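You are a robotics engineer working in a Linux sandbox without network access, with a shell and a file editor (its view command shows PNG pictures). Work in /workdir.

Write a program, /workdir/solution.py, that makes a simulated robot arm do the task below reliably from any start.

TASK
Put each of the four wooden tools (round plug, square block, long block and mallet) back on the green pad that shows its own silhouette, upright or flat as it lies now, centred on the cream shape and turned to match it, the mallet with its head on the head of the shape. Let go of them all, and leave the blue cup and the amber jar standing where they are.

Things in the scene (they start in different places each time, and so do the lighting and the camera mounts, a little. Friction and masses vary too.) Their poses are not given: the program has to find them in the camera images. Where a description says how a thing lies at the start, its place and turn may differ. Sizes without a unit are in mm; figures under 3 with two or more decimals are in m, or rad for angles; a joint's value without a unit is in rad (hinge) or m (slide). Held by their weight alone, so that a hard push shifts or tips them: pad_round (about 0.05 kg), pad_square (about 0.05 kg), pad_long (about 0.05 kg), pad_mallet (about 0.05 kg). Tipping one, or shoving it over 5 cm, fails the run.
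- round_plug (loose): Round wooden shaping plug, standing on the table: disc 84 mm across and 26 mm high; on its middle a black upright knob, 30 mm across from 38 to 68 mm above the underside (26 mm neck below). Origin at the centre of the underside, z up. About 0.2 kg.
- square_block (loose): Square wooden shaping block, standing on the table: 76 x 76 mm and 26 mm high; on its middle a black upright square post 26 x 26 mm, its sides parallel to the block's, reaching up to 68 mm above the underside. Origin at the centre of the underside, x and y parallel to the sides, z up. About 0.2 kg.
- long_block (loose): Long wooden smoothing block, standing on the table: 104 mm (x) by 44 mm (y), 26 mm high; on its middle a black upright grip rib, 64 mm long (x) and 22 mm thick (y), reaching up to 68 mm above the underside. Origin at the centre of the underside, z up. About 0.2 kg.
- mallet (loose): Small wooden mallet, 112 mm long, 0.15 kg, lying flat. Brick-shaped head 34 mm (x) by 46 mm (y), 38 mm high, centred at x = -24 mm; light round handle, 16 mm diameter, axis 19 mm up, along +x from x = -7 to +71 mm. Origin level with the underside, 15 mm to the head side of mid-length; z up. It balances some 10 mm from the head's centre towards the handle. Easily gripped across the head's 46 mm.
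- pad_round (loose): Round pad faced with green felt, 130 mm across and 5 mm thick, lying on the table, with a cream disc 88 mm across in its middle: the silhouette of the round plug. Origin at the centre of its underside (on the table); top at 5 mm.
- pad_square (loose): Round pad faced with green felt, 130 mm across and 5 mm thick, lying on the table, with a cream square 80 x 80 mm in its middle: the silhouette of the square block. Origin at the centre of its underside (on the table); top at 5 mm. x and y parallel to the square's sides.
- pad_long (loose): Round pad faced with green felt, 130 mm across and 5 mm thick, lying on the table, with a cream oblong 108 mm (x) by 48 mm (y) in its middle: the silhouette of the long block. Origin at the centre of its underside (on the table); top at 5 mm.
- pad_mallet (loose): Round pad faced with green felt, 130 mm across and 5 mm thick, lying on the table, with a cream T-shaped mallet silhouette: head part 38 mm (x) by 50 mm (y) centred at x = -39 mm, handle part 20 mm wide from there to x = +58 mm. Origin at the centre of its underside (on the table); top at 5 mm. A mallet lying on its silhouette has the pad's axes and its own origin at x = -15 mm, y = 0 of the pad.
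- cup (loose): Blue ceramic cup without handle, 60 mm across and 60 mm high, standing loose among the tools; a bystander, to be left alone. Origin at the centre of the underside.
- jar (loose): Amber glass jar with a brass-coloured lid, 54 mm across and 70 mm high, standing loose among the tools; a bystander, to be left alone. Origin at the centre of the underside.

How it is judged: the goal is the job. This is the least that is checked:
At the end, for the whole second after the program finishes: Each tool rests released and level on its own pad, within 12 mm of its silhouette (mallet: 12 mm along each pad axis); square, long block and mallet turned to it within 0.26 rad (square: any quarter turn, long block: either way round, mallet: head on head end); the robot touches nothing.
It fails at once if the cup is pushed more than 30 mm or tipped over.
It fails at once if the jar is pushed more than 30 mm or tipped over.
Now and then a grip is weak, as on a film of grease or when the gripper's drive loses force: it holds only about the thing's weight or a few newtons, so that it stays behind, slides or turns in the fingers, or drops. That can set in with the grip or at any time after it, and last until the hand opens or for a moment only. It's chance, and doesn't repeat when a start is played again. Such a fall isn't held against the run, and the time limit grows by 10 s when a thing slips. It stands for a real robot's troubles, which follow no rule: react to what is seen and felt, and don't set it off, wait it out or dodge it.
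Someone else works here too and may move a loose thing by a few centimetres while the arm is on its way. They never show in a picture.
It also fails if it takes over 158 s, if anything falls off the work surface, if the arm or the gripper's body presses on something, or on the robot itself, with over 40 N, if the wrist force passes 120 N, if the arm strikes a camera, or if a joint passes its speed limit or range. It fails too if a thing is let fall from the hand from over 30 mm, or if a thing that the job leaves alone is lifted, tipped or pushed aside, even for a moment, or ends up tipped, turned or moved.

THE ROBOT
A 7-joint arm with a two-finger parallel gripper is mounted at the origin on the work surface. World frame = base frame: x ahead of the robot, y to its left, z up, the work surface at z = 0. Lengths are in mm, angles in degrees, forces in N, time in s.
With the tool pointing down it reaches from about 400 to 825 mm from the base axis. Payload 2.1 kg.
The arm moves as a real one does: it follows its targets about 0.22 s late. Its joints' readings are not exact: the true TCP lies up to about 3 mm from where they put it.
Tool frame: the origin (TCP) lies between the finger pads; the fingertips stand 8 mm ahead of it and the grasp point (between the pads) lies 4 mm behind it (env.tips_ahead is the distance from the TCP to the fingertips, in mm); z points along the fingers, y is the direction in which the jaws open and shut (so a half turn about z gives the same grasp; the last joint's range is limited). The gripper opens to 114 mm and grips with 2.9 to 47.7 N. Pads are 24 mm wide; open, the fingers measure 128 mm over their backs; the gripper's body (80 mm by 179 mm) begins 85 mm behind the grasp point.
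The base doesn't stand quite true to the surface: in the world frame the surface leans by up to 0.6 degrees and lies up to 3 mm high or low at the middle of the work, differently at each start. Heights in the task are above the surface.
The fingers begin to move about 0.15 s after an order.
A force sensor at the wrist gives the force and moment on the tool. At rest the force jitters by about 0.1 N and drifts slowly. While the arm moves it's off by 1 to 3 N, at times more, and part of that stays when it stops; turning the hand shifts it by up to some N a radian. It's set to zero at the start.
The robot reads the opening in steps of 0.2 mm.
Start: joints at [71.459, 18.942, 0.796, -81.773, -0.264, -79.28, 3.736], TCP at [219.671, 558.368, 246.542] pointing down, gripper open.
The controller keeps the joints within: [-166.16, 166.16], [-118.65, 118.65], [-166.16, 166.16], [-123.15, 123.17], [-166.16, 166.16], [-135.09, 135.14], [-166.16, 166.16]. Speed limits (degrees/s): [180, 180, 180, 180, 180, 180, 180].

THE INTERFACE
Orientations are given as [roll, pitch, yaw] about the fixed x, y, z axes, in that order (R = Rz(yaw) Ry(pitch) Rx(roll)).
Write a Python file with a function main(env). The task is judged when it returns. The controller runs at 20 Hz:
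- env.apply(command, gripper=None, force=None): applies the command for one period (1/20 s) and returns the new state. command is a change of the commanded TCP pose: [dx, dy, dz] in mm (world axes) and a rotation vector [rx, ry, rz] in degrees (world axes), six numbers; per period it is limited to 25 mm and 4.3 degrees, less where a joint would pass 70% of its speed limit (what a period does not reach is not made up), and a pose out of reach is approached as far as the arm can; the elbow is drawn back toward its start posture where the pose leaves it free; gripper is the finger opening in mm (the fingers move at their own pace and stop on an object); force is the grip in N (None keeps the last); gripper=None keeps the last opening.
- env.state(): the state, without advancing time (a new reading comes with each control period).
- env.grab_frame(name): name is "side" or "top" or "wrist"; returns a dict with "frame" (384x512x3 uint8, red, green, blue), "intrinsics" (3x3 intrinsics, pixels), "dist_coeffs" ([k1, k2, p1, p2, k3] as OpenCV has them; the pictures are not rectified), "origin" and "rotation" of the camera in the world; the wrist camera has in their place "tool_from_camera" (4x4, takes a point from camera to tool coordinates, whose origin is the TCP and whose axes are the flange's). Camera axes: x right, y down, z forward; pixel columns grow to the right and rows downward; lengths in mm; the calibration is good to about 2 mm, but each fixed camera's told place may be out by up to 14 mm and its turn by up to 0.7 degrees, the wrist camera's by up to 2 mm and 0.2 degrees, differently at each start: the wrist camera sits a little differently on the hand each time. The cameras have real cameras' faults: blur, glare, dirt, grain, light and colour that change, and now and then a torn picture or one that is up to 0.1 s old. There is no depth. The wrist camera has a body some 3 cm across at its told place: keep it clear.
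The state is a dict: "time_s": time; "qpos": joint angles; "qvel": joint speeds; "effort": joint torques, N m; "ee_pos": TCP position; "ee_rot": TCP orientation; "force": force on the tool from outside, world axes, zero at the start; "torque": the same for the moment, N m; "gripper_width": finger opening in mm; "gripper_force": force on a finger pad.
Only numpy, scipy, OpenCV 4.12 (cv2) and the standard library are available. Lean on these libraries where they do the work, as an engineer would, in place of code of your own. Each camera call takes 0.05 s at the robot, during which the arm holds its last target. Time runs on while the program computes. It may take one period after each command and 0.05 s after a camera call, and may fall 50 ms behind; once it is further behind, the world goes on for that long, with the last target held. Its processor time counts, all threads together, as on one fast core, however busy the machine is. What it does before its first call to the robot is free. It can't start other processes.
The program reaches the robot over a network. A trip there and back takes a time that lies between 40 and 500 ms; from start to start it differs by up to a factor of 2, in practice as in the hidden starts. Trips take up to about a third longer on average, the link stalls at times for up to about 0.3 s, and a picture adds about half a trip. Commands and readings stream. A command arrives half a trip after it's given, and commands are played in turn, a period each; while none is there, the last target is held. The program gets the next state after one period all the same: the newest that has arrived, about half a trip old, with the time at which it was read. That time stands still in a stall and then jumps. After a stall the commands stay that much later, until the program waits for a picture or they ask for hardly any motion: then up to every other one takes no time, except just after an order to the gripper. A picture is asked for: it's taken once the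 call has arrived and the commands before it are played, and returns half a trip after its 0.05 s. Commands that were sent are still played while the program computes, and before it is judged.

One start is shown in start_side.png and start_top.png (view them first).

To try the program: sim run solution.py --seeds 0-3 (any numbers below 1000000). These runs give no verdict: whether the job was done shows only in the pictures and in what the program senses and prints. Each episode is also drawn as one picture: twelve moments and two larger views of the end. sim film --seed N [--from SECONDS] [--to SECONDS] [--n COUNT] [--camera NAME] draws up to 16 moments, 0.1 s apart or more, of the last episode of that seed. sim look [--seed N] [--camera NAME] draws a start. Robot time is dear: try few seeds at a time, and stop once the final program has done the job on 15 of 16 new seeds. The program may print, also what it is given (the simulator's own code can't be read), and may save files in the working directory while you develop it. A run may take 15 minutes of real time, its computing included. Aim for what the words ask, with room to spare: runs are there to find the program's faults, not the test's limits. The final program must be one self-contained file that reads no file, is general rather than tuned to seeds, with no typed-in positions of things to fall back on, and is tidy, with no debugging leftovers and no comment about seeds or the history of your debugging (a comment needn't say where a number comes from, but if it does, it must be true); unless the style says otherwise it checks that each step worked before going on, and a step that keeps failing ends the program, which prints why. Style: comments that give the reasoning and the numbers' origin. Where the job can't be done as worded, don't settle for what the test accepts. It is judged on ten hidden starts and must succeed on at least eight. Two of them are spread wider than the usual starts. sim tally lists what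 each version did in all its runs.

View /workdir/start_side.png

View /workdir/start_top.png

```bash
cd /workdir; ls -la; sim --help; nproc; python3 -V
```

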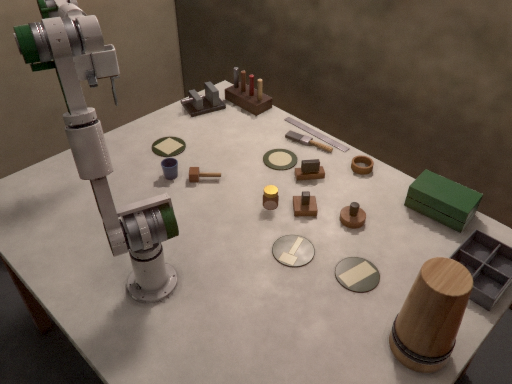

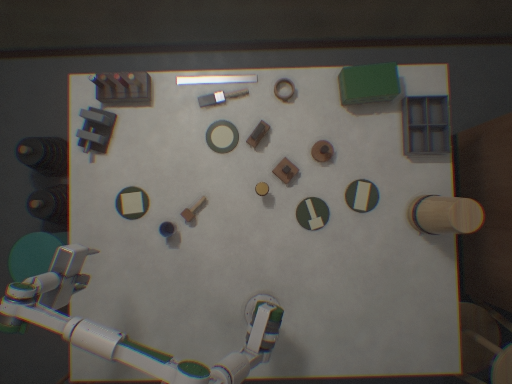

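```text
total 528
drwxr-xr-x  3 agent agent   4096 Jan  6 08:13 .
drwxr-xr-x 23 root  root    4096 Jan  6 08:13 ..
drwxr-xr-x  2 agent agent   4096 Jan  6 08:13 pics
-rw-r--r--  1 agent agent 285269 Jan  1  1970 start_side.png
-rw-r--r--  1 agent agent 239470 Jan  1  1970 start_top.png
usage: sim [-h] {run,look,film,tally} ...

positional arguments:
  {run,look,film,tally}

options:
  -h, --help            show this help message and exit
4
Python 3.13.15
```

```bash
cd /workdir; for c in run look film tally; do sim $c --help; done; ls pics; python3 -c "import cv2,scipy,numpy;print(cv2.__version__,scipy.__version__,numpy.__version__)"; pip list 2>/dev/null
```

```bash
cd /workdir; sim look --seed 1 --camera wrist; sim look --seed 1; ls pics
```

```text
usage: sim run [-h] [--seeds SEEDS] [--film] program

positional arguments:
  program

options:
  -h, --help     show this help message and exit
  --seeds SEEDS
  --film
usage: sim look [-h] [--seed SEED] [--camera CAMERA]

options:
  -h, --help       show this help message and exit
  --seed SEED
  --camera CAMERA
usage: sim film [-h] [--seed SEED] [--from START] [--to STOP] [--n N]
                [--camera CAMERA]

options:
  -h, --help       show this help message and exit
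  --seed SEED
  --from START
  --to STOP
  --n N
  --camera CAMERA
usage: sim tally [-h] [program]

positional arguments:
  program

options:
  -h, --help  show this help message and exit
4.12.0 1.16.1 2.3.5
```

```text
picture: /workdir/pics/look_1.png
picture: /workdir/pics/look_2.png
look_1.png
look_2.png
```

View /workdir/pics/look_1.png

View /workdir/pics/look_2.png

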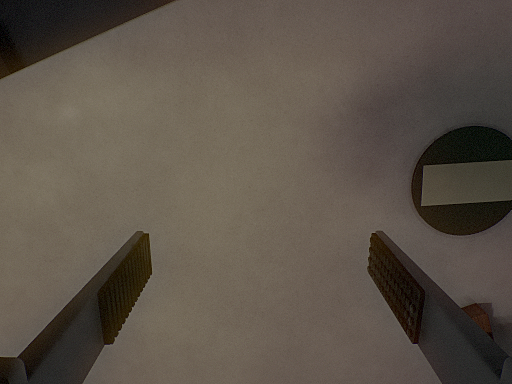

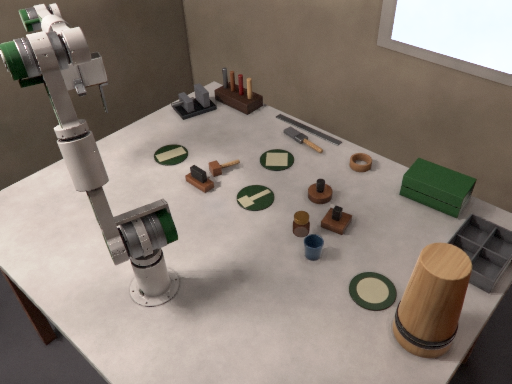

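```bash
mkdir -p /workdir/dev/data; cd /workdir; cat > dev/probe.py <<'E'
import numpy as np, pickle, time, os
def main(env):
    s=env.state(); print(s, env.tips_ahead, [a for a in dir(env) if not a.startswith('_')])
    out={}
    for n in ['top','side','wrist','top','top']:
        f=env.grab_frame(n); out.setdefault(n,[]).append(f)
        print(n,{k:v for k,v in f.items() if k!='frame'}, env.state()['time_s'])
    k=len(os.listdir('/workdir/dev/data'))
    pickle.dump(out,open(f'/workdir/dev/data/p_{int(time.time()*1000)}.pkl','wb'))
E
sim run dev/probe.py --seeds 0; ls dev/data
```

```text
seed 0: ran (2.64 s)
  peaks (forces smoothed over 0.04 s; joint_speed as a share of its limit): {'wrist_N': 0.01, 'joint_speed': 0.0}
  printed:
    {'time_s': 0.0, 'qpos': array([ 7.14359033e+01,  1.91817044e+01,  9.88998115e-01, -8.17787818e+01,
           -3.81456856e-03, -7.90858824e+01,  3.77921957e+00]), 'qvel': array([-0.04317361, -0.01164898, -0.01827904,  0.01933228,  0.08722248,
            0.06835566,  0.03197836]), 'effort': array([ 5.31639003e-02, -1.92791802e+01, -9.40224276e-01,  1.24936373e+01,
           -4.09966453e-01, -2.35745562e-02,  1.84527570e-02]), 'ee_pos': array([217.17269459, 560.73694401, 243.72184055]), 'ee_rot': array([-1.79682389e+02,  6.47901797e-02,  6.85918112e+01]), 'force': array([0., 0., 0.]), 'torque': array([-0.00172107, -0.00111325, -0.00258876]), 'gripper_force': 0.0, 'gripper_width': 113.55999999999999} 8.0 ['Unreachable', 'apply', 'grab_frame', 'state', 'tips_ahead']
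    top {'intrinsics': array([[370.96533333,   0.        , 257.036     ],
           [  0.        , 371.09866667, 191.57466667],
           [  0.        ,   0.        ,   1.        ]]), 'dist_coeffs': array([ 8.700e-03, -5.664e-02, -3.500e-04,  8.000e-05,  3.764e-02]), 'origin': array([ 386.83877907,  -15.88650291, 1422.63029425]), 'rotation': array([-175.88955005,    0.27049698,  -90.74726322])} 0.1917
    side {'intrinsics': array([[483.6 ,   0.  , 265.66],
           [  0.  , 483.6 , 191.1 ],
           [  0.  ,   0.  ,   1.  ]]), 'dist_coeffs': array([0.0327, 0.    , 0.    , 0.    , 0.    ]), 'origin': array([-417.50466761, -848.2175094 , 1079.94247753]), 'rotation': array([-130.57588424,    0.21840777,  -46.96807023])} 0.475
    wrist {'intrinsics': array([[370.16 ,   0.   , 254.54 ],
           [  0.   , 370.128, 193.332],
           [  0.   ,   0.   ,   1.   ]]), 'dist_coeffs': array([ 0.009  , -0.05679,  0.00047, -0.00112,  0.03785]), 'tool_from_camera': array([[ 3.50179257e-04, -9.62211343e-01, -2.72303524e-01,
             8.04355669e+01],
           [ 9.99999707e-01,  1.51549316e-04,  7.50473887e-04,
            -2.15923066e+00],
           [-6.80847074e-04, -2.72303707e-01,  9.62211114e-01,
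            -1.70182455e+02],
           [ 0.00000000e+00,  0.00000000e+00,  0.00000000e+00,
             1.00000000e+00]])} 0.7167
    top {'intrinsics': array([[370.96533333,   0.        , 257.036     ],
           [  0.        , 371.09866667, 191.57466667],
           [  0.        ,   0.        ,   1.        ]]), 'dist_coeffs': array([ 8.700e-03, -5.664e-02, -3.500e-04,  8.000e-05,  3.764e-02]), 'origin': array([ 386.83877907,  -15.88650291, 1422.63029425]), 'rotation': array([-175.88955005,    0.27049698,  -90.74726322])} 1.0
    top {'intrinsics': array([[370.96533333,   0.        , 257.036     ],
           [  0.        , 371.09866667, 191.57466667],
           [  0.        ,   0.        ,   1.        ]]), 'dist_coeffs': array([ 8.700e-03, -5.664e-02, -3.500e-04,  8.000e-05,  3.764e-02]), 'origin': array([ 386.83877907,  -15.88650291, 1422.63029425]), 'rotation': array([-175.88955005,    0.27049698,  -90.74726322])} 1.2583
1 run
p_1799223339875.pkl
```

```bash
cd /workdir; for s in 2 3 4 5 6 7 8 9 10 11 12 13; do sim look --seed $s --camera top; done; python3 -c "
import cv2,numpy as np
im=[cv2.imread(f'pics/look_{i}.png') for i in range(3,15)]
print(im[0].shape)
cv2.imwrite('dev/m.png',np.vstack([np.hstack(im[i:i+3]) for i in range(0,12,3)]))"
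```

View /workdir/dev/m.png

```text
picture: /workdir/pics/look_3.png
picture: /workdir/pics/look_4.png
picture: /workdir/pics/look_5.png
picture: /workdir/pics/look_6.png
picture: /workdir/pics/look_7.png
picture: /workdir/pics/look_8.png
picture: /workdir/pics/look_9.png
picture: /workdir/pics/look_10.png
picture: /workdir/pics/look_11.png
picture: /workdir/pics/look_12.png
picture: /workdir/pics/look_13.png
picture: /workdir/pics/look_14.png
(384, 512, 3)
```

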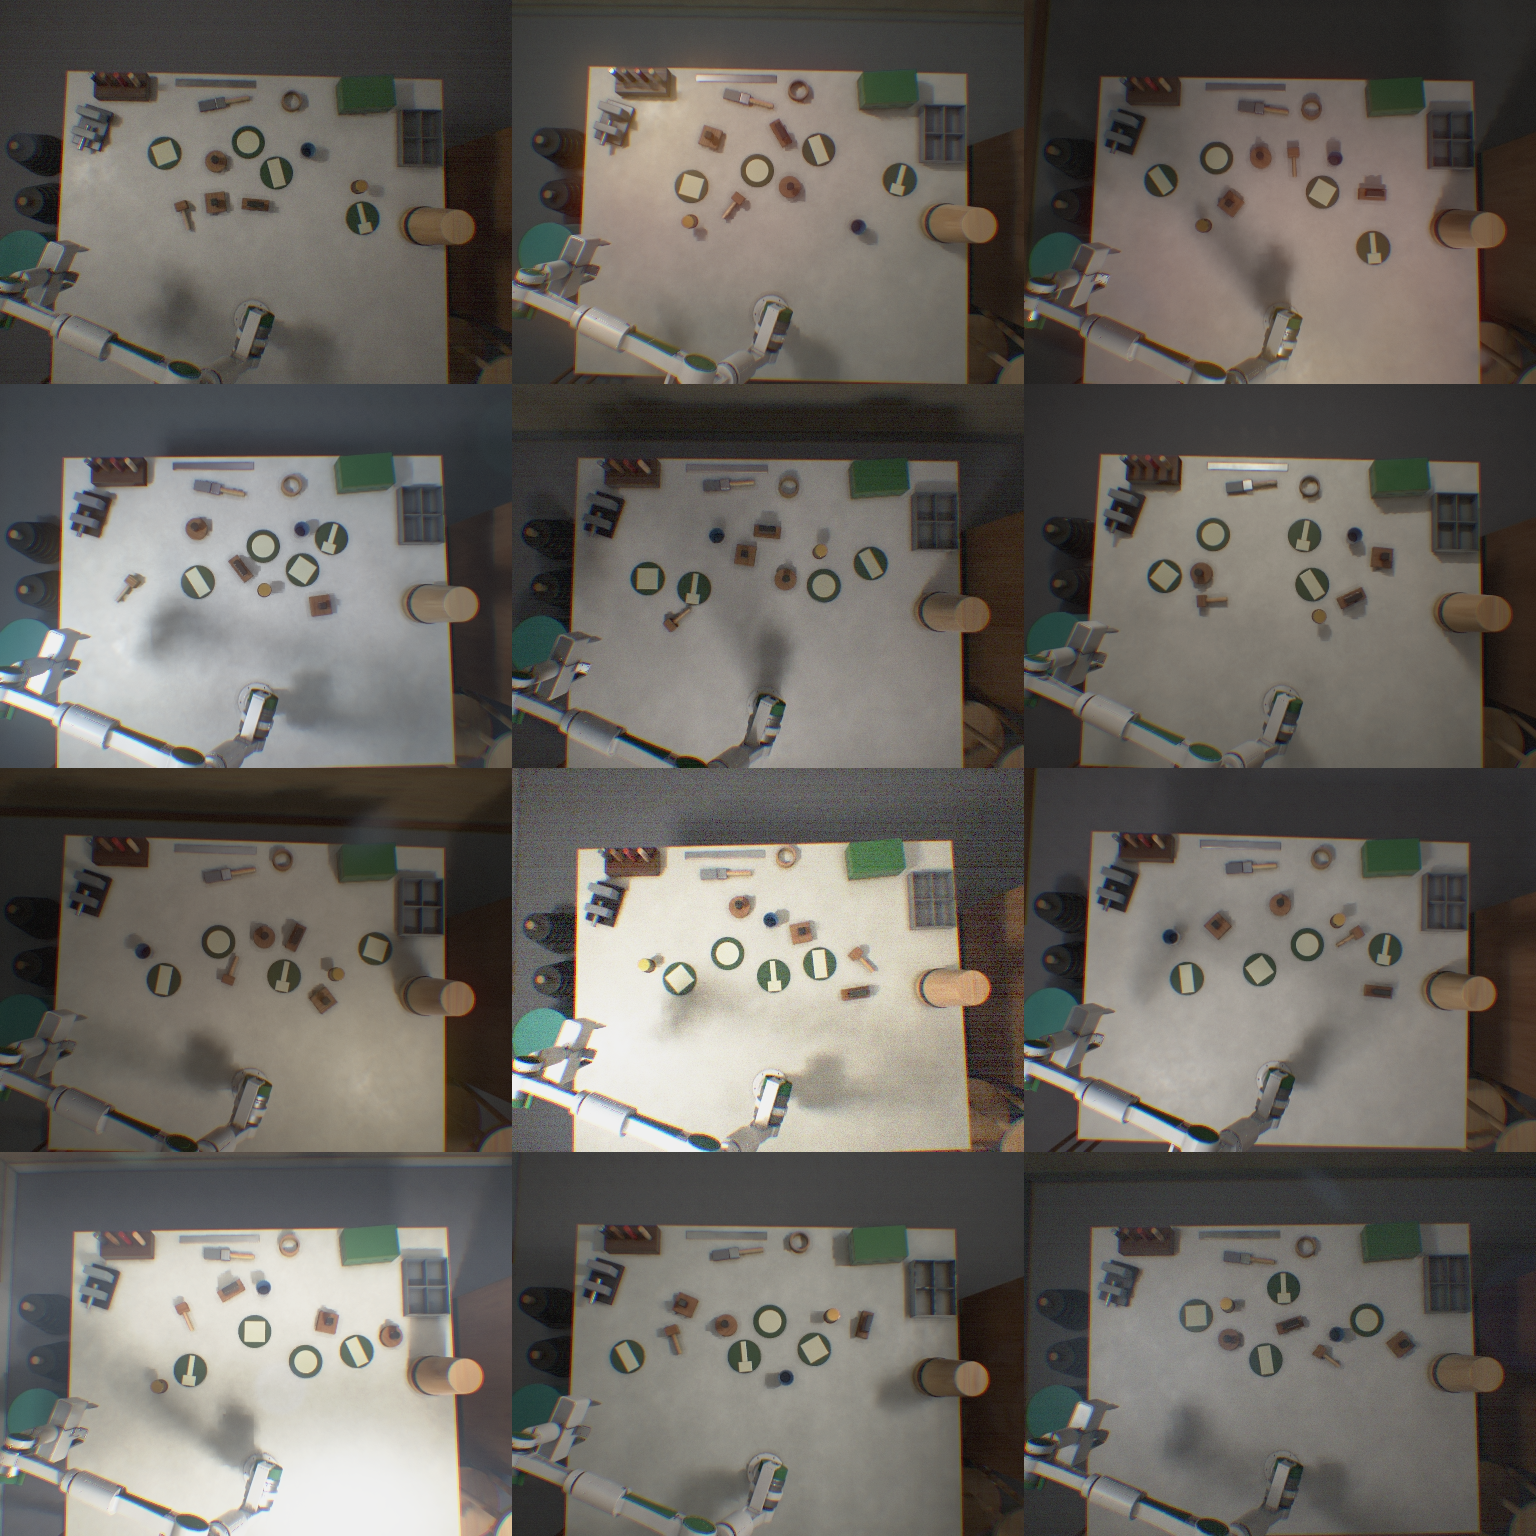

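```bash
cd /workdir; cat > dev/probe2.py <<'E'
import numpy as np, pickle, time, os
from scipy.spatial.transform import Rotation as Rot
def main(env):
    s=env.state(); log=[]; pics=[]
    def Rd(y): return Rot.from_euler('xyz',[180,0,y],degrees=True)
    cur=[s['ee_pos'].copy(), Rot.from_euler('xyz',s['ee_rot'],degrees=True)]
    def move(p,yaw,v=330):
        p=np.array(p,float); d=p-cur[0]; r=(Rd(yaw)*cur[1].inv()).as_rotvec(degrees=True)
        n=int(max(np.linalg.norm(d)/v*1.5,np.linalg.norm(r)/75*1.5,.5)*20)
        u=np.linspace(0,1,n+1); u=u*u*(3-2*u)
        for k in range(n):
            s=env.apply(np.r_[d,r]*(u[k+1]-u[k])); log.append((s,cur[0]+d*u[k+1]))
        cur[0]=p; cur[1]=Rd(yaw)
        for k in range(12): s=env.apply(np.zeros(6)); log.append((s,p))
    def pic(n):
        a=env.state(); f=env.grab_frame(n); b=env.state(); pics.append((n,f,a,b))
        if n=='wrist': print(round(a['time_s'],2),round(b['time_s'],2),np.round(a['ee_pos']-cur[0],2),np.round(b['ee_pos']-cur[0],2),np.round(b['ee_rot'],2),np.round(b['qpos']),np.round(b['force'],1))
    pic('top'); pic('side')
    for az in (48,16,-16,-46):
        a=np.radians(az); move([630*np.cos(a),630*np.sin(a),300],az); pic('wrist')
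    pickle.dump((pics,log),open(f'/workdir/dev/data/s_{int(time.time()*1000)}.pkl','wb'))
E
sim run dev/probe2.py --seeds 0; sim run dev/probe2.py --seeds 6; sim run dev/probe2.py --seeds 9;sim run dev/probe2.py --seeds 11; ls dev/data
python3 -c "
import cv2,numpy as np,pickle,glob
r=[]
for f in sorted(glob.glob('dev/data/s_*')):
    p,l=pickle.load(open(f,'rb')); r.append(np.hstack([x[1]['frame'] for x in p if x[0]=='wrist']))
cv2.imwrite('dev/m.png',np.vstack(r)[...,::-1])"
```

View /workdir/dev/m.png

```text
seed 0: ran (11.07 s)
  peaks (forces smoothed over 0.04 s; joint_speed as a share of its limit): {'wrist_N': 0.84, 'joint_speed': 0.15}
  printed:
    2.12 2.42 [ 1.87 -2.24  2.91] [ 1.95 -1.18  2.44] [ 1.7969e+02 -6.0000e-02  4.8040e+01] [ 54.  23.  -4. -70.   1. -87.   2.] [ 0.4  0.1 -0.4]
    4.57 4.89 [ 1.93 -1.87  2.75] [3.   0.22 1.87] [ 1.7969e+02 -2.0000e-02  1.6140e+01] [ 25.  24.  -8. -69.   3. -88.   1.] [ 1.3 -0.9 -0.3]
    7.03 7.33 [ 2.39 -1.59  2.56] [ 4.43 -0.28  2.15] [ 1.7969e+02 -5.0000e-02 -1.5850e+01] [ -6.  24. -10. -68.   4. -88.   1.] [ 1.5 -1.8 -0.3]
    9.4 9.71 [ 2.92 -1.76  2.4 ] [ 4.99 -1.86  2.65] [ 1.7967e+02 -1.0000e-01 -4.5870e+01] [-36.  24. -10. -68.   4. -88.   1.] [ 1.1 -3.1 -0.2]
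seed 0 drawn, picture: /workdir/pics/film_2_0.png
1 run
seed 6: ran (11.19 s)
  peaks (forces smoothed over 0.04 s; joint_speed as a share of its limit): {'wrist_N': 2.63, 'joint_speed': 0.15}
  printed:
    2.08 2.56 [0.61 0.24 1.4 ] [1.54 1.26 1.35] [ 1.7995e+02 -2.0000e-02  4.8020e+01] [ 54.  23.  -3. -70.   1. -87.   2.] [ 0.3 -0.3  0.1]
    4.67 4.98 [ 2.   -0.08  2.  ] [3.01 2.2  1.  ] [179.95   0.    16.05] [ 25.  24.  -8. -69.   3. -88.   1.] [ 0.3 -0.5 -0.3]
    7.16 7.47 [2.62 0.18 1.67] [ 4.03 -0.31  1.64] [ 1.7992e+02 -6.0000e-02 -1.6100e+01] [ -6.  24.  -9. -68.   4. -88.   1.] [ 0.7 -1.6  0.3]
    9.52 9.81 [2.91 0.1  1.68] [ 3.99 -1.    1.52] [ 1.7992e+02 -4.0000e-02 -4.6100e+01] [-36.  24. -10. -68.   4. -88.   1.] [ 0.4 -1.8  0.3]
seed 6 drawn, picture: /workdir/pics/film_3_6.png
1 run
seed 9: ran (10.66 s)
  peaks (forces smoothed over 0.04 s; joint_speed as a share of its limit): {'wrist_N': 0.83, 'joint_speed': 0.16}
  printed:
    2.02 2.25 [ 3.31 -0.64  2.19] [2.99 0.56 1.81] [ 1.7969e+02 -6.0000e-02  4.8020e+01] [ 54.  23.  -4. -70.   1. -88.   2.] [-0.2 -0.3 -0.1]
    4.38 4.64 [ 3.58 -0.3   1.93] [ 4.82 -0.01  1.09] [ 1.7967e+02 -1.0000e-02  1.5920e+01] [ 25.  24.  -8. -69.   3. -88.   1.] [-0.6 -0.4 -0.2]
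    6.79 7.04 [ 4.25 -0.22  1.58] [ 5.39 -0.66  1.69] [ 1.7967e+02 -7.0000e-02 -1.6070e+01] [ -6.  24.  -9. -68.   4. -88.   1.] [-1.3 -0.7 -0.3]
    9.08 9.32 [ 4.56 -0.46  1.54] [ 5.35 -1.35  1.61] [ 1.7967e+02 -6.0000e-02 -4.6070e+01] [-36.  24. -10. -68.   4. -88.   1.] [-1.4 -0.2 -0.3]
seed 9 drawn, picture: /workdir/pics/film_4_9.png
1 run
seed 11: ran (11.23 s)
  peaks (forces smoothed over 0.04 s; joint_speed as a share of its limit): {'wrist_N': 1.03, 'joint_speed': 0.16}
  printed:
    2.1 2.42 [-0.02 -1.75  2.8 ] [ 0.51 -1.06  2.34] [ 1.7995e+02 -4.0000e-02  4.7990e+01] [ 54.  23.  -4. -70.   1. -87.   2.] [ 0.1 -0.3  0.3]
    4.58 5.01 [-0.3  -0.98  2.59] [ 1.79 -0.9   2.51] [ 1.7993e+02 -8.0000e-02  1.5980e+01] [ 25.  24.  -8. -69.   3. -88.   1.] [-0.5  0.1  0.3]
    7.16 7.51 [ 0.53 -1.02  2.37] [ 2.03 -1.62  2.59] [ 1.7992e+02 -9.0000e-02 -1.6010e+01] [ -6.  24.  -9. -69.   4. -88.   1.] [-0.5  0.5  0.4]
    9.55 9.86 [ 0.84 -1.07  2.39] [ 1.99 -2.23  2.22] [ 1.7992e+02 -5.0000e-02 -4.6000e+01] [-36.  24. -10. -68.   4. -88.   1.] [-0.7  1.   0.5]
seed 11 drawn, picture: /workdir/pics/film_5_11.png
1 run
p_1799223339875.pkl
s_1799223541409.pkl
s_1799223580278.pkl
s_1799223619975.pkl
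s_1799223657147.pkl
```

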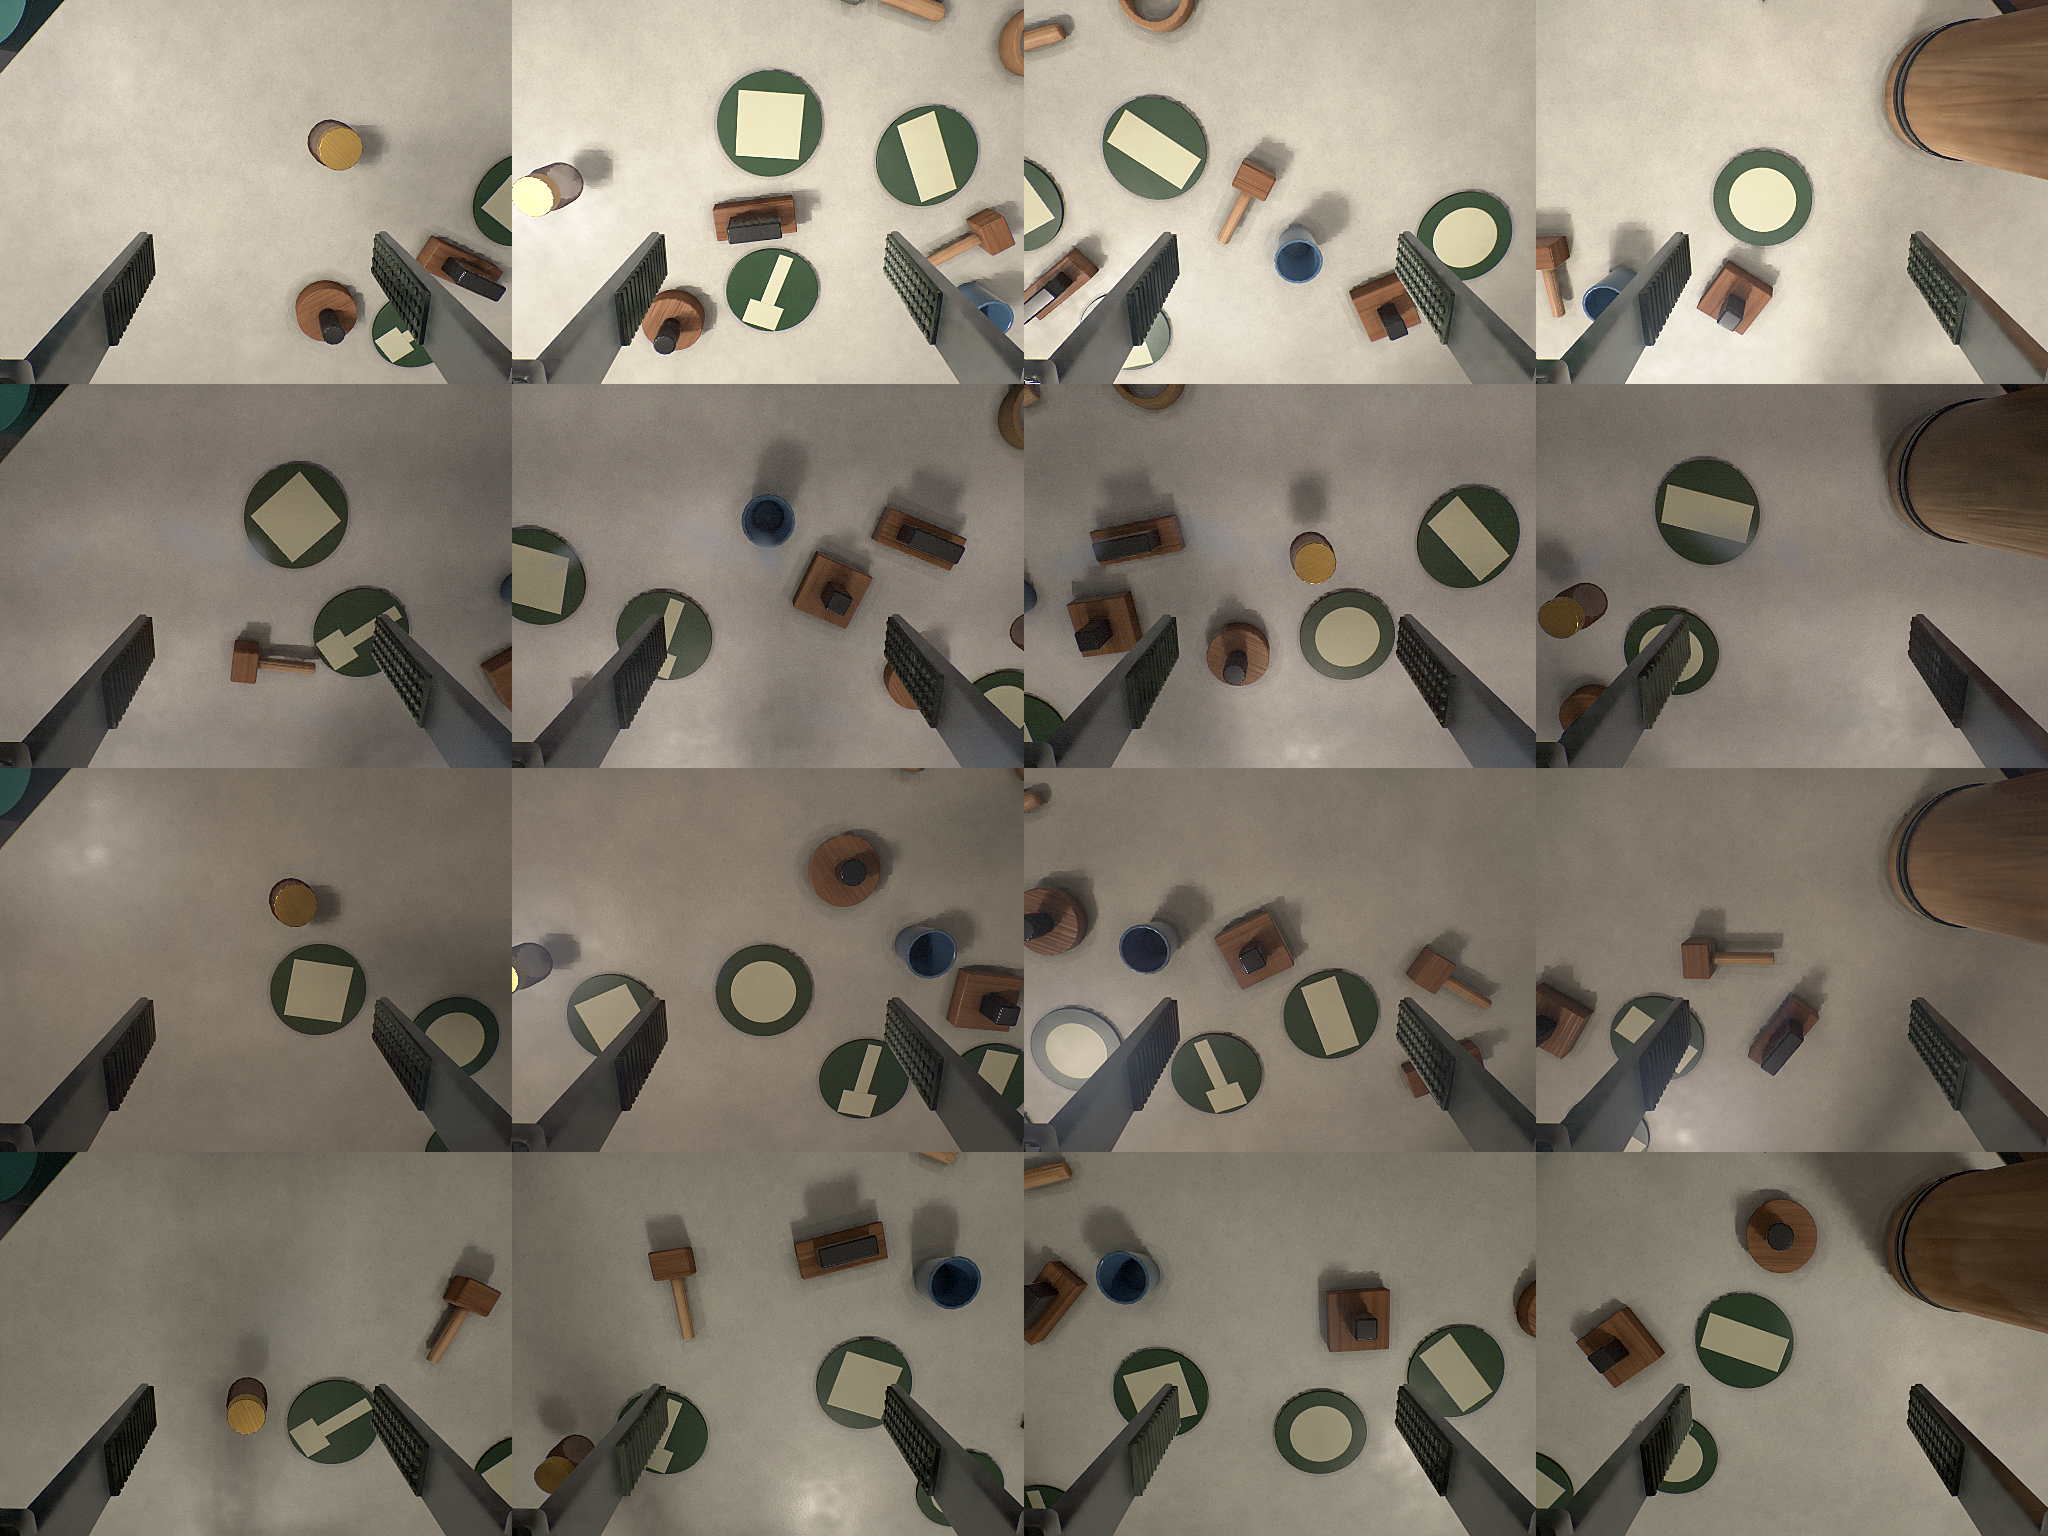

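```bash
cd /workdir; python3 -c "
import numpy as np,pickle,glob
np.set_printoptions(suppress=True,linewidth=200)
f=sorted(glob.glob('dev/data/s_*'))[0]
p,l=pickle.load(open(f,'rb'))
for s,c in l[25:115]: print(round(s['time_s'],3),np.round(s['ee_pos']-c,1),np.round(s['ee_pos'],1),np.round(s['ee_rot'],2),np.round(abs(s['qvel']).max(),2),np.round(s['force'],1))
"
```

```bash
cd /workdir; python3 -c "
import cv2,numpy as np,pickle,glob
f=sorted(glob.glob('dev/data/s_*'))
p,l=pickle.load(open(f[1],'rb'));a=p[4][1]['frame']
p,l=pickle.load(open(f[2],'rb'));b=p[4][1]['frame']
cv2.imwrite('dev/m.png',cv2.resize(np.hstack([a,b]),None,fx=2,fy=2,interpolation=cv2.INTER_CUBIC)[...,::-1])"
```

View /workdir/dev/m.png

```text
1.767 [-9.1  2.1  1.3] [412.4 470.3 301.3] [179.65  -0.33  49.06] 11.02 [ 0.9  0.4 -0.5]
1.825 [-4.  -0.3  2.2] [417.5 467.9 302.2] [179.66  -0.27  48.55] 7.28 [ 1.  -0.2  0.2]
1.858 [-2.  -1.3  2.6] [419.6 466.9 302.6] [179.66  -0.24  48.34] 5.94 [ 1.  -0.7 -0.2]
1.9 [-0.  -2.3  2.8] [421.5 465.9 302.8] [179.66  -0.2   48.15] 4.67 [ 1.2 -0.3 -0.1]
1.975 [ 1.4 -2.7  3. ] [423.  465.5 303. ] [179.71  -0.15  47.99] 2.82 [ 0.7 -0.3 -0.2]
2.0 [ 1.6 -2.6  3. ] [423.1 465.6 303. ] [179.71  -0.14  47.98] 2.97 [ 0.7 -0.2 -0.1]
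2.067 [ 1.8 -2.4  2.9] [423.4 465.8 302.9] [179.72  -0.11  47.97] 2.95 [ 0.7 -0.1 -0.4]
2.117 [ 1.9 -2.2  2.9] [423.4 465.9 302.9] [179.71  -0.1   47.98] 2.86 [ 0.5  0.  -0.2]
2.467 [ 1.4 -0.2  2.4] [423.5 467.1 302.4] [179.69  -0.06  48.05] 1.3 [ 0.6  0.1 -0.3]
2.492 [-0.3  2.5  2.4] [423.5 467.2 302.4] [179.69  -0.06  48.05] 1.09 [ 0.4 -0.2 -0.5]
2.575 [-3.   6.9  2.3] [423.4 467.4 302.3] [179.68  -0.05  48.07] 0.5 [ 0.6 -0.1 -0.3]
2.642 [-6.6 12.7  2.3] [423.4 467.5 302.3] [179.69  -0.05  48.07] 0.66 [ 0.5  0.1 -0.5]
2.658 [-10.9  19.7   2.3] [423.4 467.4 302.3] [179.69  -0.05  48.06] 0.89 [ 0.5  0.  -0.2]
2.733 [-15.4  27.5   2.3] [424.1 466.8 302.3] [179.69  -0.06  47.98] 1.98 [ 0.5  0.2 -0.8]
2.783 [-20.6  35.9   2.5] [424.9 465.8 302.5] [179.71  -0.07  47.85] 3.23 [ 0.9  0.3 -0.8]
2.825 [-26.2  44.5   2.6] [425.8 464.  302.6] [179.71  -0.05  47.68] 4.8 [0.3 0.3 0.1]
2.867 [-31.9  53.5   2.6] [427.2 461.6 302.6] [179.71  -0.05  47.44] 6.21 [ 0.3 -0.3  0.1]
2.925 [-36.8  61.1   2.6] [429.8 457.1 302.6] [179.71  -0.05  46.98] 7.64 [ 1.1  0.2 -0.3]
2.983 [-40.9  67.7   2.7] [433.7 451.  302.7] [179.67  -0.05  46.32] 8.46 [ 0.6 -0.6  0.2]
3.042 [-45.1  74.4   2.8] [437.9 444.4 302.8] [179.68  -0.07  45.57] 9.5 [0.4 0.2 0.6]
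3.075 [-51.   83.9   2.8] [440.5 440.2 302.8] [179.7   -0.07  45.1 ] 10.69 [0.5 0.9 0.4]
3.125 [-55.1  90.5   2.8] [445.1 432.7 302.8] [179.71  -0.07  44.3 ] 12.86 [ 0.4  0.4 -0.4]
3.183 [-57.3  94.2   2.9] [451.8 422.2 302.9] [179.7   -0.07  43.16] 15.28 [ 0.3 -0.3 -0.5]
3.225 [-60.8  99.9   2.9] [457.3 413.7 302.9] [179.69  -0.08  42.24] 16.88 [ 0.5 -1.   0.3]
3.283 [-61.3 101.1   3. ] [465.6 400.7 303. ] [179.67  -0.08  40.82] 18.8 [ 1.  -0.4 -0.3]
3.308 [-66.3 109.2   3. ] [469.3 394.8 303. ] [179.67  -0.08  40.18] 19.57 [ 1.5 -1.  -0.3]
3.358 [-67.1 110.7   3.1] [477.1 382.6 303.1] [179.66  -0.08  38.84] 20.9 [ 0.5 -1.1 -0.5]
3.433 [-63.1 104.6   3.1] [489.4 363.2 303.1] [179.65  -0.09  36.73] 22.71 [ 0.6 -0.1  0.8]
3.483 [-62.6 103.9   3.1] [497.9 349.7 303.1] [179.65  -0.09  35.26] 23.69 [ 0.9  0.6 -0.5]
3.525 [-63.  104.5   3.2] [505.1 338.3 303.2] [179.65  -0.09  34.01] 24.44 [ 1.6 -0.3 -1. ]
3.592 [-58.7  97.1   3.7] [516.4 319.5 303.7] [179.66  -0.13  32.  ] 25.17 [0.6 0.1 0. ]
3.633 [-58.5  95.5   3.8] [523.2 307.5 303.8] [179.67  -0.14  30.72] 25.57 [ 0.1 -0.6 -1.5]
3.683 [-56.4  90.5   3.7] [531.2 293.  303.7] [179.67  -0.1   29.2 ] 25.94 [ 1.  -0.9  0.2]
3.733 [-53.4  84.9   3.5] [539.4 279.1 303.5] [179.67  -0.08  27.7 ] 25.99 [ 1.  -0.7 -0. ]
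3.783 [-49.6  78.5   3.6] [547.6 265.6 303.6] [179.68  -0.09  26.23] 25.94 [ 1.2 -1.2  0.7]
3.833 [-45.   71.    3.6] [555.7 252.4 303.6] [179.68  -0.11  24.8 ] 25.85 [ 1.7 -1.   0.4]
3.858 [-43.7  68.8   3.7] [559.7 246.  303.7] [179.68  -0.12  24.09] 25.84 [ 1.6 -0.6 -0.2]
3.933 [-34.   52.3   3.7] [571.1 226.8 303.7] [179.65  -0.12  22.04] 23.54 [ 0.8 -0.6 -1.1]
3.983 [-27.9  42.    3.7] [577.6 215.7 303.7] [179.65  -0.11  20.83] 21.68 [ 0.6 -0.8  0.6]
4.033 [-21.9  32.2   3.7] [583.6 205.9 303.7] [179.66  -0.12  19.77] 20.17 [ 0.7 -0.7  0.5]
4.083 [-16.6  23.2   3.7] [589.  196.8 303.7] [179.65  -0.11  18.8 ] 18.4 [ 1.7 -1.9  0.1]
4.133 [-11.9  15.2   3.7] [593.7 188.9 303.7] [179.64  -0.11  17.95] 16.08 [ 1.5 -2.9 -0.2]
4.192 [-7.2  7.7  3.7] [598.4 181.3 303.7] [179.63  -0.12  17.13] 12.8 [ 1.8 -1.8  0. ]
4.233 [-4.4  3.2  3.8] [601.2 176.9 303.8] [179.6   -0.12  16.68] 10.85 [ 1.6 -2.1  0.2]
4.267 [-2.7  0.7  3.7] [602.9 174.4 303.7] [179.6   -0.12  16.41] 8.89 [ 1.7 -1.9  0.1]
4.3 [-1.4 -0.8  3.6] [604.2 172.9 303.6] [179.64  -0.12  16.22] 7.13 [ 1.6 -1.5  0. ]
4.375 [ 0.3 -2.   3.4] [605.9 171.7 303.4] [179.69  -0.1   16.02] 4.82 [ 1.1 -0.8 -0.3]
4.442 [ 1.2 -2.2  3.1] [606.8 171.5 303.1] [179.71  -0.09  15.98] 4.89 [ 1.3 -1.  -0.3]
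4.483 [ 1.5 -2.1  3. ] [607.1 171.5 303. ] [179.71  -0.08  15.98] 4.8 [ 1.2 -0.8 -0.3]
4.533 [ 1.8 -2.   2.9] [607.4 171.7 302.9] [179.71  -0.07  15.98] 4.65 [ 1.2 -0.8 -0.3]
4.567 [ 1.9 -1.9  2.7] [607.5 171.8 302.7] [179.7   -0.06  15.99] 4.6 [ 1.3 -1.  -0.2]
4.942 [3.2 0.7 2.3] [608.8 173.3 302.3] [179.67  -0.06  16.09] 1.96 [ 1.5 -0.8  0. ]
4.992 [3.4 3.4 2.7] [609.  172.9 302.7] [179.66  -0.1   16.05] 1.44 [ 1.5 -1.1  0. ]
5.042 [3.3 8.  2.9] [608.9 172.5 302.9] [179.67  -0.11  16.02] 1.07 [ 1.  -1.2 -0.2]
5.092 [ 3.2 14.3  3. ] [608.8 172.1 303. ] [179.67  -0.11  15.99] 0.83 [ 1.1 -0.9 -0.3]
5.142 [ 3.  22.4  3. ] [608.6 171.9 303. ] [179.68  -0.1   15.97] 1.14 [ 0.9 -1.  -0.5]
5.192 [ 2.8 31.8  2.9] [608.4 171.4 302.9] [179.69  -0.08  15.93] 1.9 [ 1.  -1.2 -0.1]
5.242 [ 2.6 41.9  2.9] [608.2 170.4 302.9] [179.7   -0.06  15.84] 2.9 [ 1.2 -1.1  0.1]
5.292 [ 2.5 52.4  2.8] [608.1 168.6 302.8] [179.71  -0.06  15.68] 4.29 [ 1.4 -0.8 -0.2]
5.333 [ 2.5 63.4  2.8] [608.1 166.2 302.8] [179.72  -0.06  15.45] 5.79 [ 1.2 -0.5 -0.4]
5.383 [ 2.4 73.5  2.8] [608.  162.  302.8] [179.72  -0.06  15.08] 7.98 [ 1.3 -0.3  0. ]
5.442 [ 2.4 82.3  2.7] [608.  155.8 302.7] [179.74  -0.06  14.51] 9.79 [ 1.  -0.5  0.3]
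5.5 [ 2.5 89.4  2.7] [608.1 147.2 302.7] [179.73  -0.06  13.74] 12.22 [ 0.6 -0.8 -0.1]
5.533 [ 2.6 99.3  2.7] [608.2 141.  302.7] [179.69  -0.06  13.18] 13.1 [ 1.5 -0.9  0.3]
5.583 [  2.8 105.9   2.9] [608.4 131.  302.9] [179.67  -0.07  12.26] 14.01 [ 0.8 -0.9  0.5]
5.617 [  2.8 115.8   2.9] [608.4 124.2 302.9] [179.68  -0.07  11.6 ] 14.93 [ 0.9 -0.3  0.2]
5.692 [  3.  115.4   2.9] [608.6 107.  302.9] [179.69  -0.08  10.  ] 17.63 [ 1.7 -0.5  1. ]
5.733 [  3.1 121.3   2.9] [608.7  96.2 302.9] [179.68  -0.08   9.01] 19.14 [ 2.2 -1.3  1.2]
5.783 [  3.3 124.    3. ] [608.9  82.3 303. ] [179.67  -0.08   7.73] 20.66 [ 1.8 -2.1  0.7]
5.842 [  3.4 123.    3. ] [609.   65.2 303. ] [179.66  -0.08   6.15] 22.31 [ 2.  -1.8 -0.5]
5.892 [  3.5 123.3   3.1] [609.1  49.8 303.1] [179.66  -0.08   4.74] 23.53 [ 1.4 -2.3  0.8]
5.942 [  3.6 122.5   3.1] [609.2  33.9 303.1] [179.65  -0.09   3.27] 24.59 [ 2.4 -1.1  0.5]
6.0 [  3.6 117.8   3.1] [609.2  14.9 303.1] [179.65  -0.09   1.53] 25.59 [ 2.7 -0.6  0.6]
6.05 [  3.4 114.7   3.5] [609.   -1.5 303.5] [179.66  -0.13   0.01] 26.17 [ 1.7 -1.3  0.3]
6.083 [  3.  116.    3.7] [608.6 -12.5 303.7] [179.67  -0.14  -1.  ] 26.59 [ 1.6 -0.6 -0.3]
6.133 [  2.1 110.6   3.7] [607.7 -29.  303.7] [179.68  -0.12  -2.53] 26.91 [ 0.6 -1.8  0.1]
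6.192 [  1.4 101.5   3.5] [607.  -48.  303.5] [179.68  -0.08  -4.29] 27.04 [ 1.1 -2.4  0.2]
6.242 [ 1.2 94.   3.5] [606.8 -63.8 303.5] [179.69  -0.08  -5.76] 26.99 [ 0.5 -1.8  0.2]
6.3 [ 1.  82.8  3.6] [606.6 -81.8 303.6] [179.69  -0.08  -7.43] 26.82 [ 0.4 -2.8  0.1]
6.342 [ 0.9 75.2  3.6] [606.5 -94.3 303.6] [179.69  -0.1   -8.59] 26.65 [ 0.9 -2.1  0.4]
6.4 [ 0.5 61.2  3.6] [ 606.1 -111.4  303.6] [179.65  -0.12 -10.16] 24.22 [ 1.2 -2.4 -0.8]
6.442 [ 0.2 51.6  3.7] [ 605.8 -122.1  303.7] [179.65  -0.11 -11.16] 22.7 [ 0.9 -2.  -0.7]
6.492 [ 0.1 40.1  3.7] [ 605.7 -133.6  303.7] [179.67  -0.11 -12.23] 21.06 [ 0.6 -2.  -0.9]
6.533 [-0.  31.3  3.6] [ 605.5 -142.4  303.6] [179.66  -0.11 -13.04] 19.47 [ 0.5 -2.9  0.1]
6.592 [-0.4 20.1  3.7] [ 605.2 -153.6  303.7] [179.64  -0.11 -14.07] 17.0 [ 1.2 -2.5 -0.7]
6.642 [-0.8 11.7  3.8] [ 604.7 -162.   303.8] [179.59  -0.11 -14.82] 14.56 [ 1.6 -2.7  0.2]
6.692 [-0.7  5.5  3.9] [ 604.8 -168.1  303.9] [179.59  -0.12 -15.37] 11.27 [ 2.3 -2.5  0.3]
6.733 [-0.3  2.5  3.8] [ 605.3 -171.2  303.8] [179.64  -0.12 -15.67] 8.8 [ 1.4 -2.7  0.1]
6.75 [-0.1  1.6  3.7] [ 605.5 -172.   303.7] [179.66  -0.12 -15.75] 7.99 [ 1.5 -2.3  0.2]
6.808 [ 0.6 -0.3  3.5] [ 606.2 -173.9  303.5] [179.69  -0.11 -15.93] 5.81 [ 1.4 -2.4 -0.2]
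```

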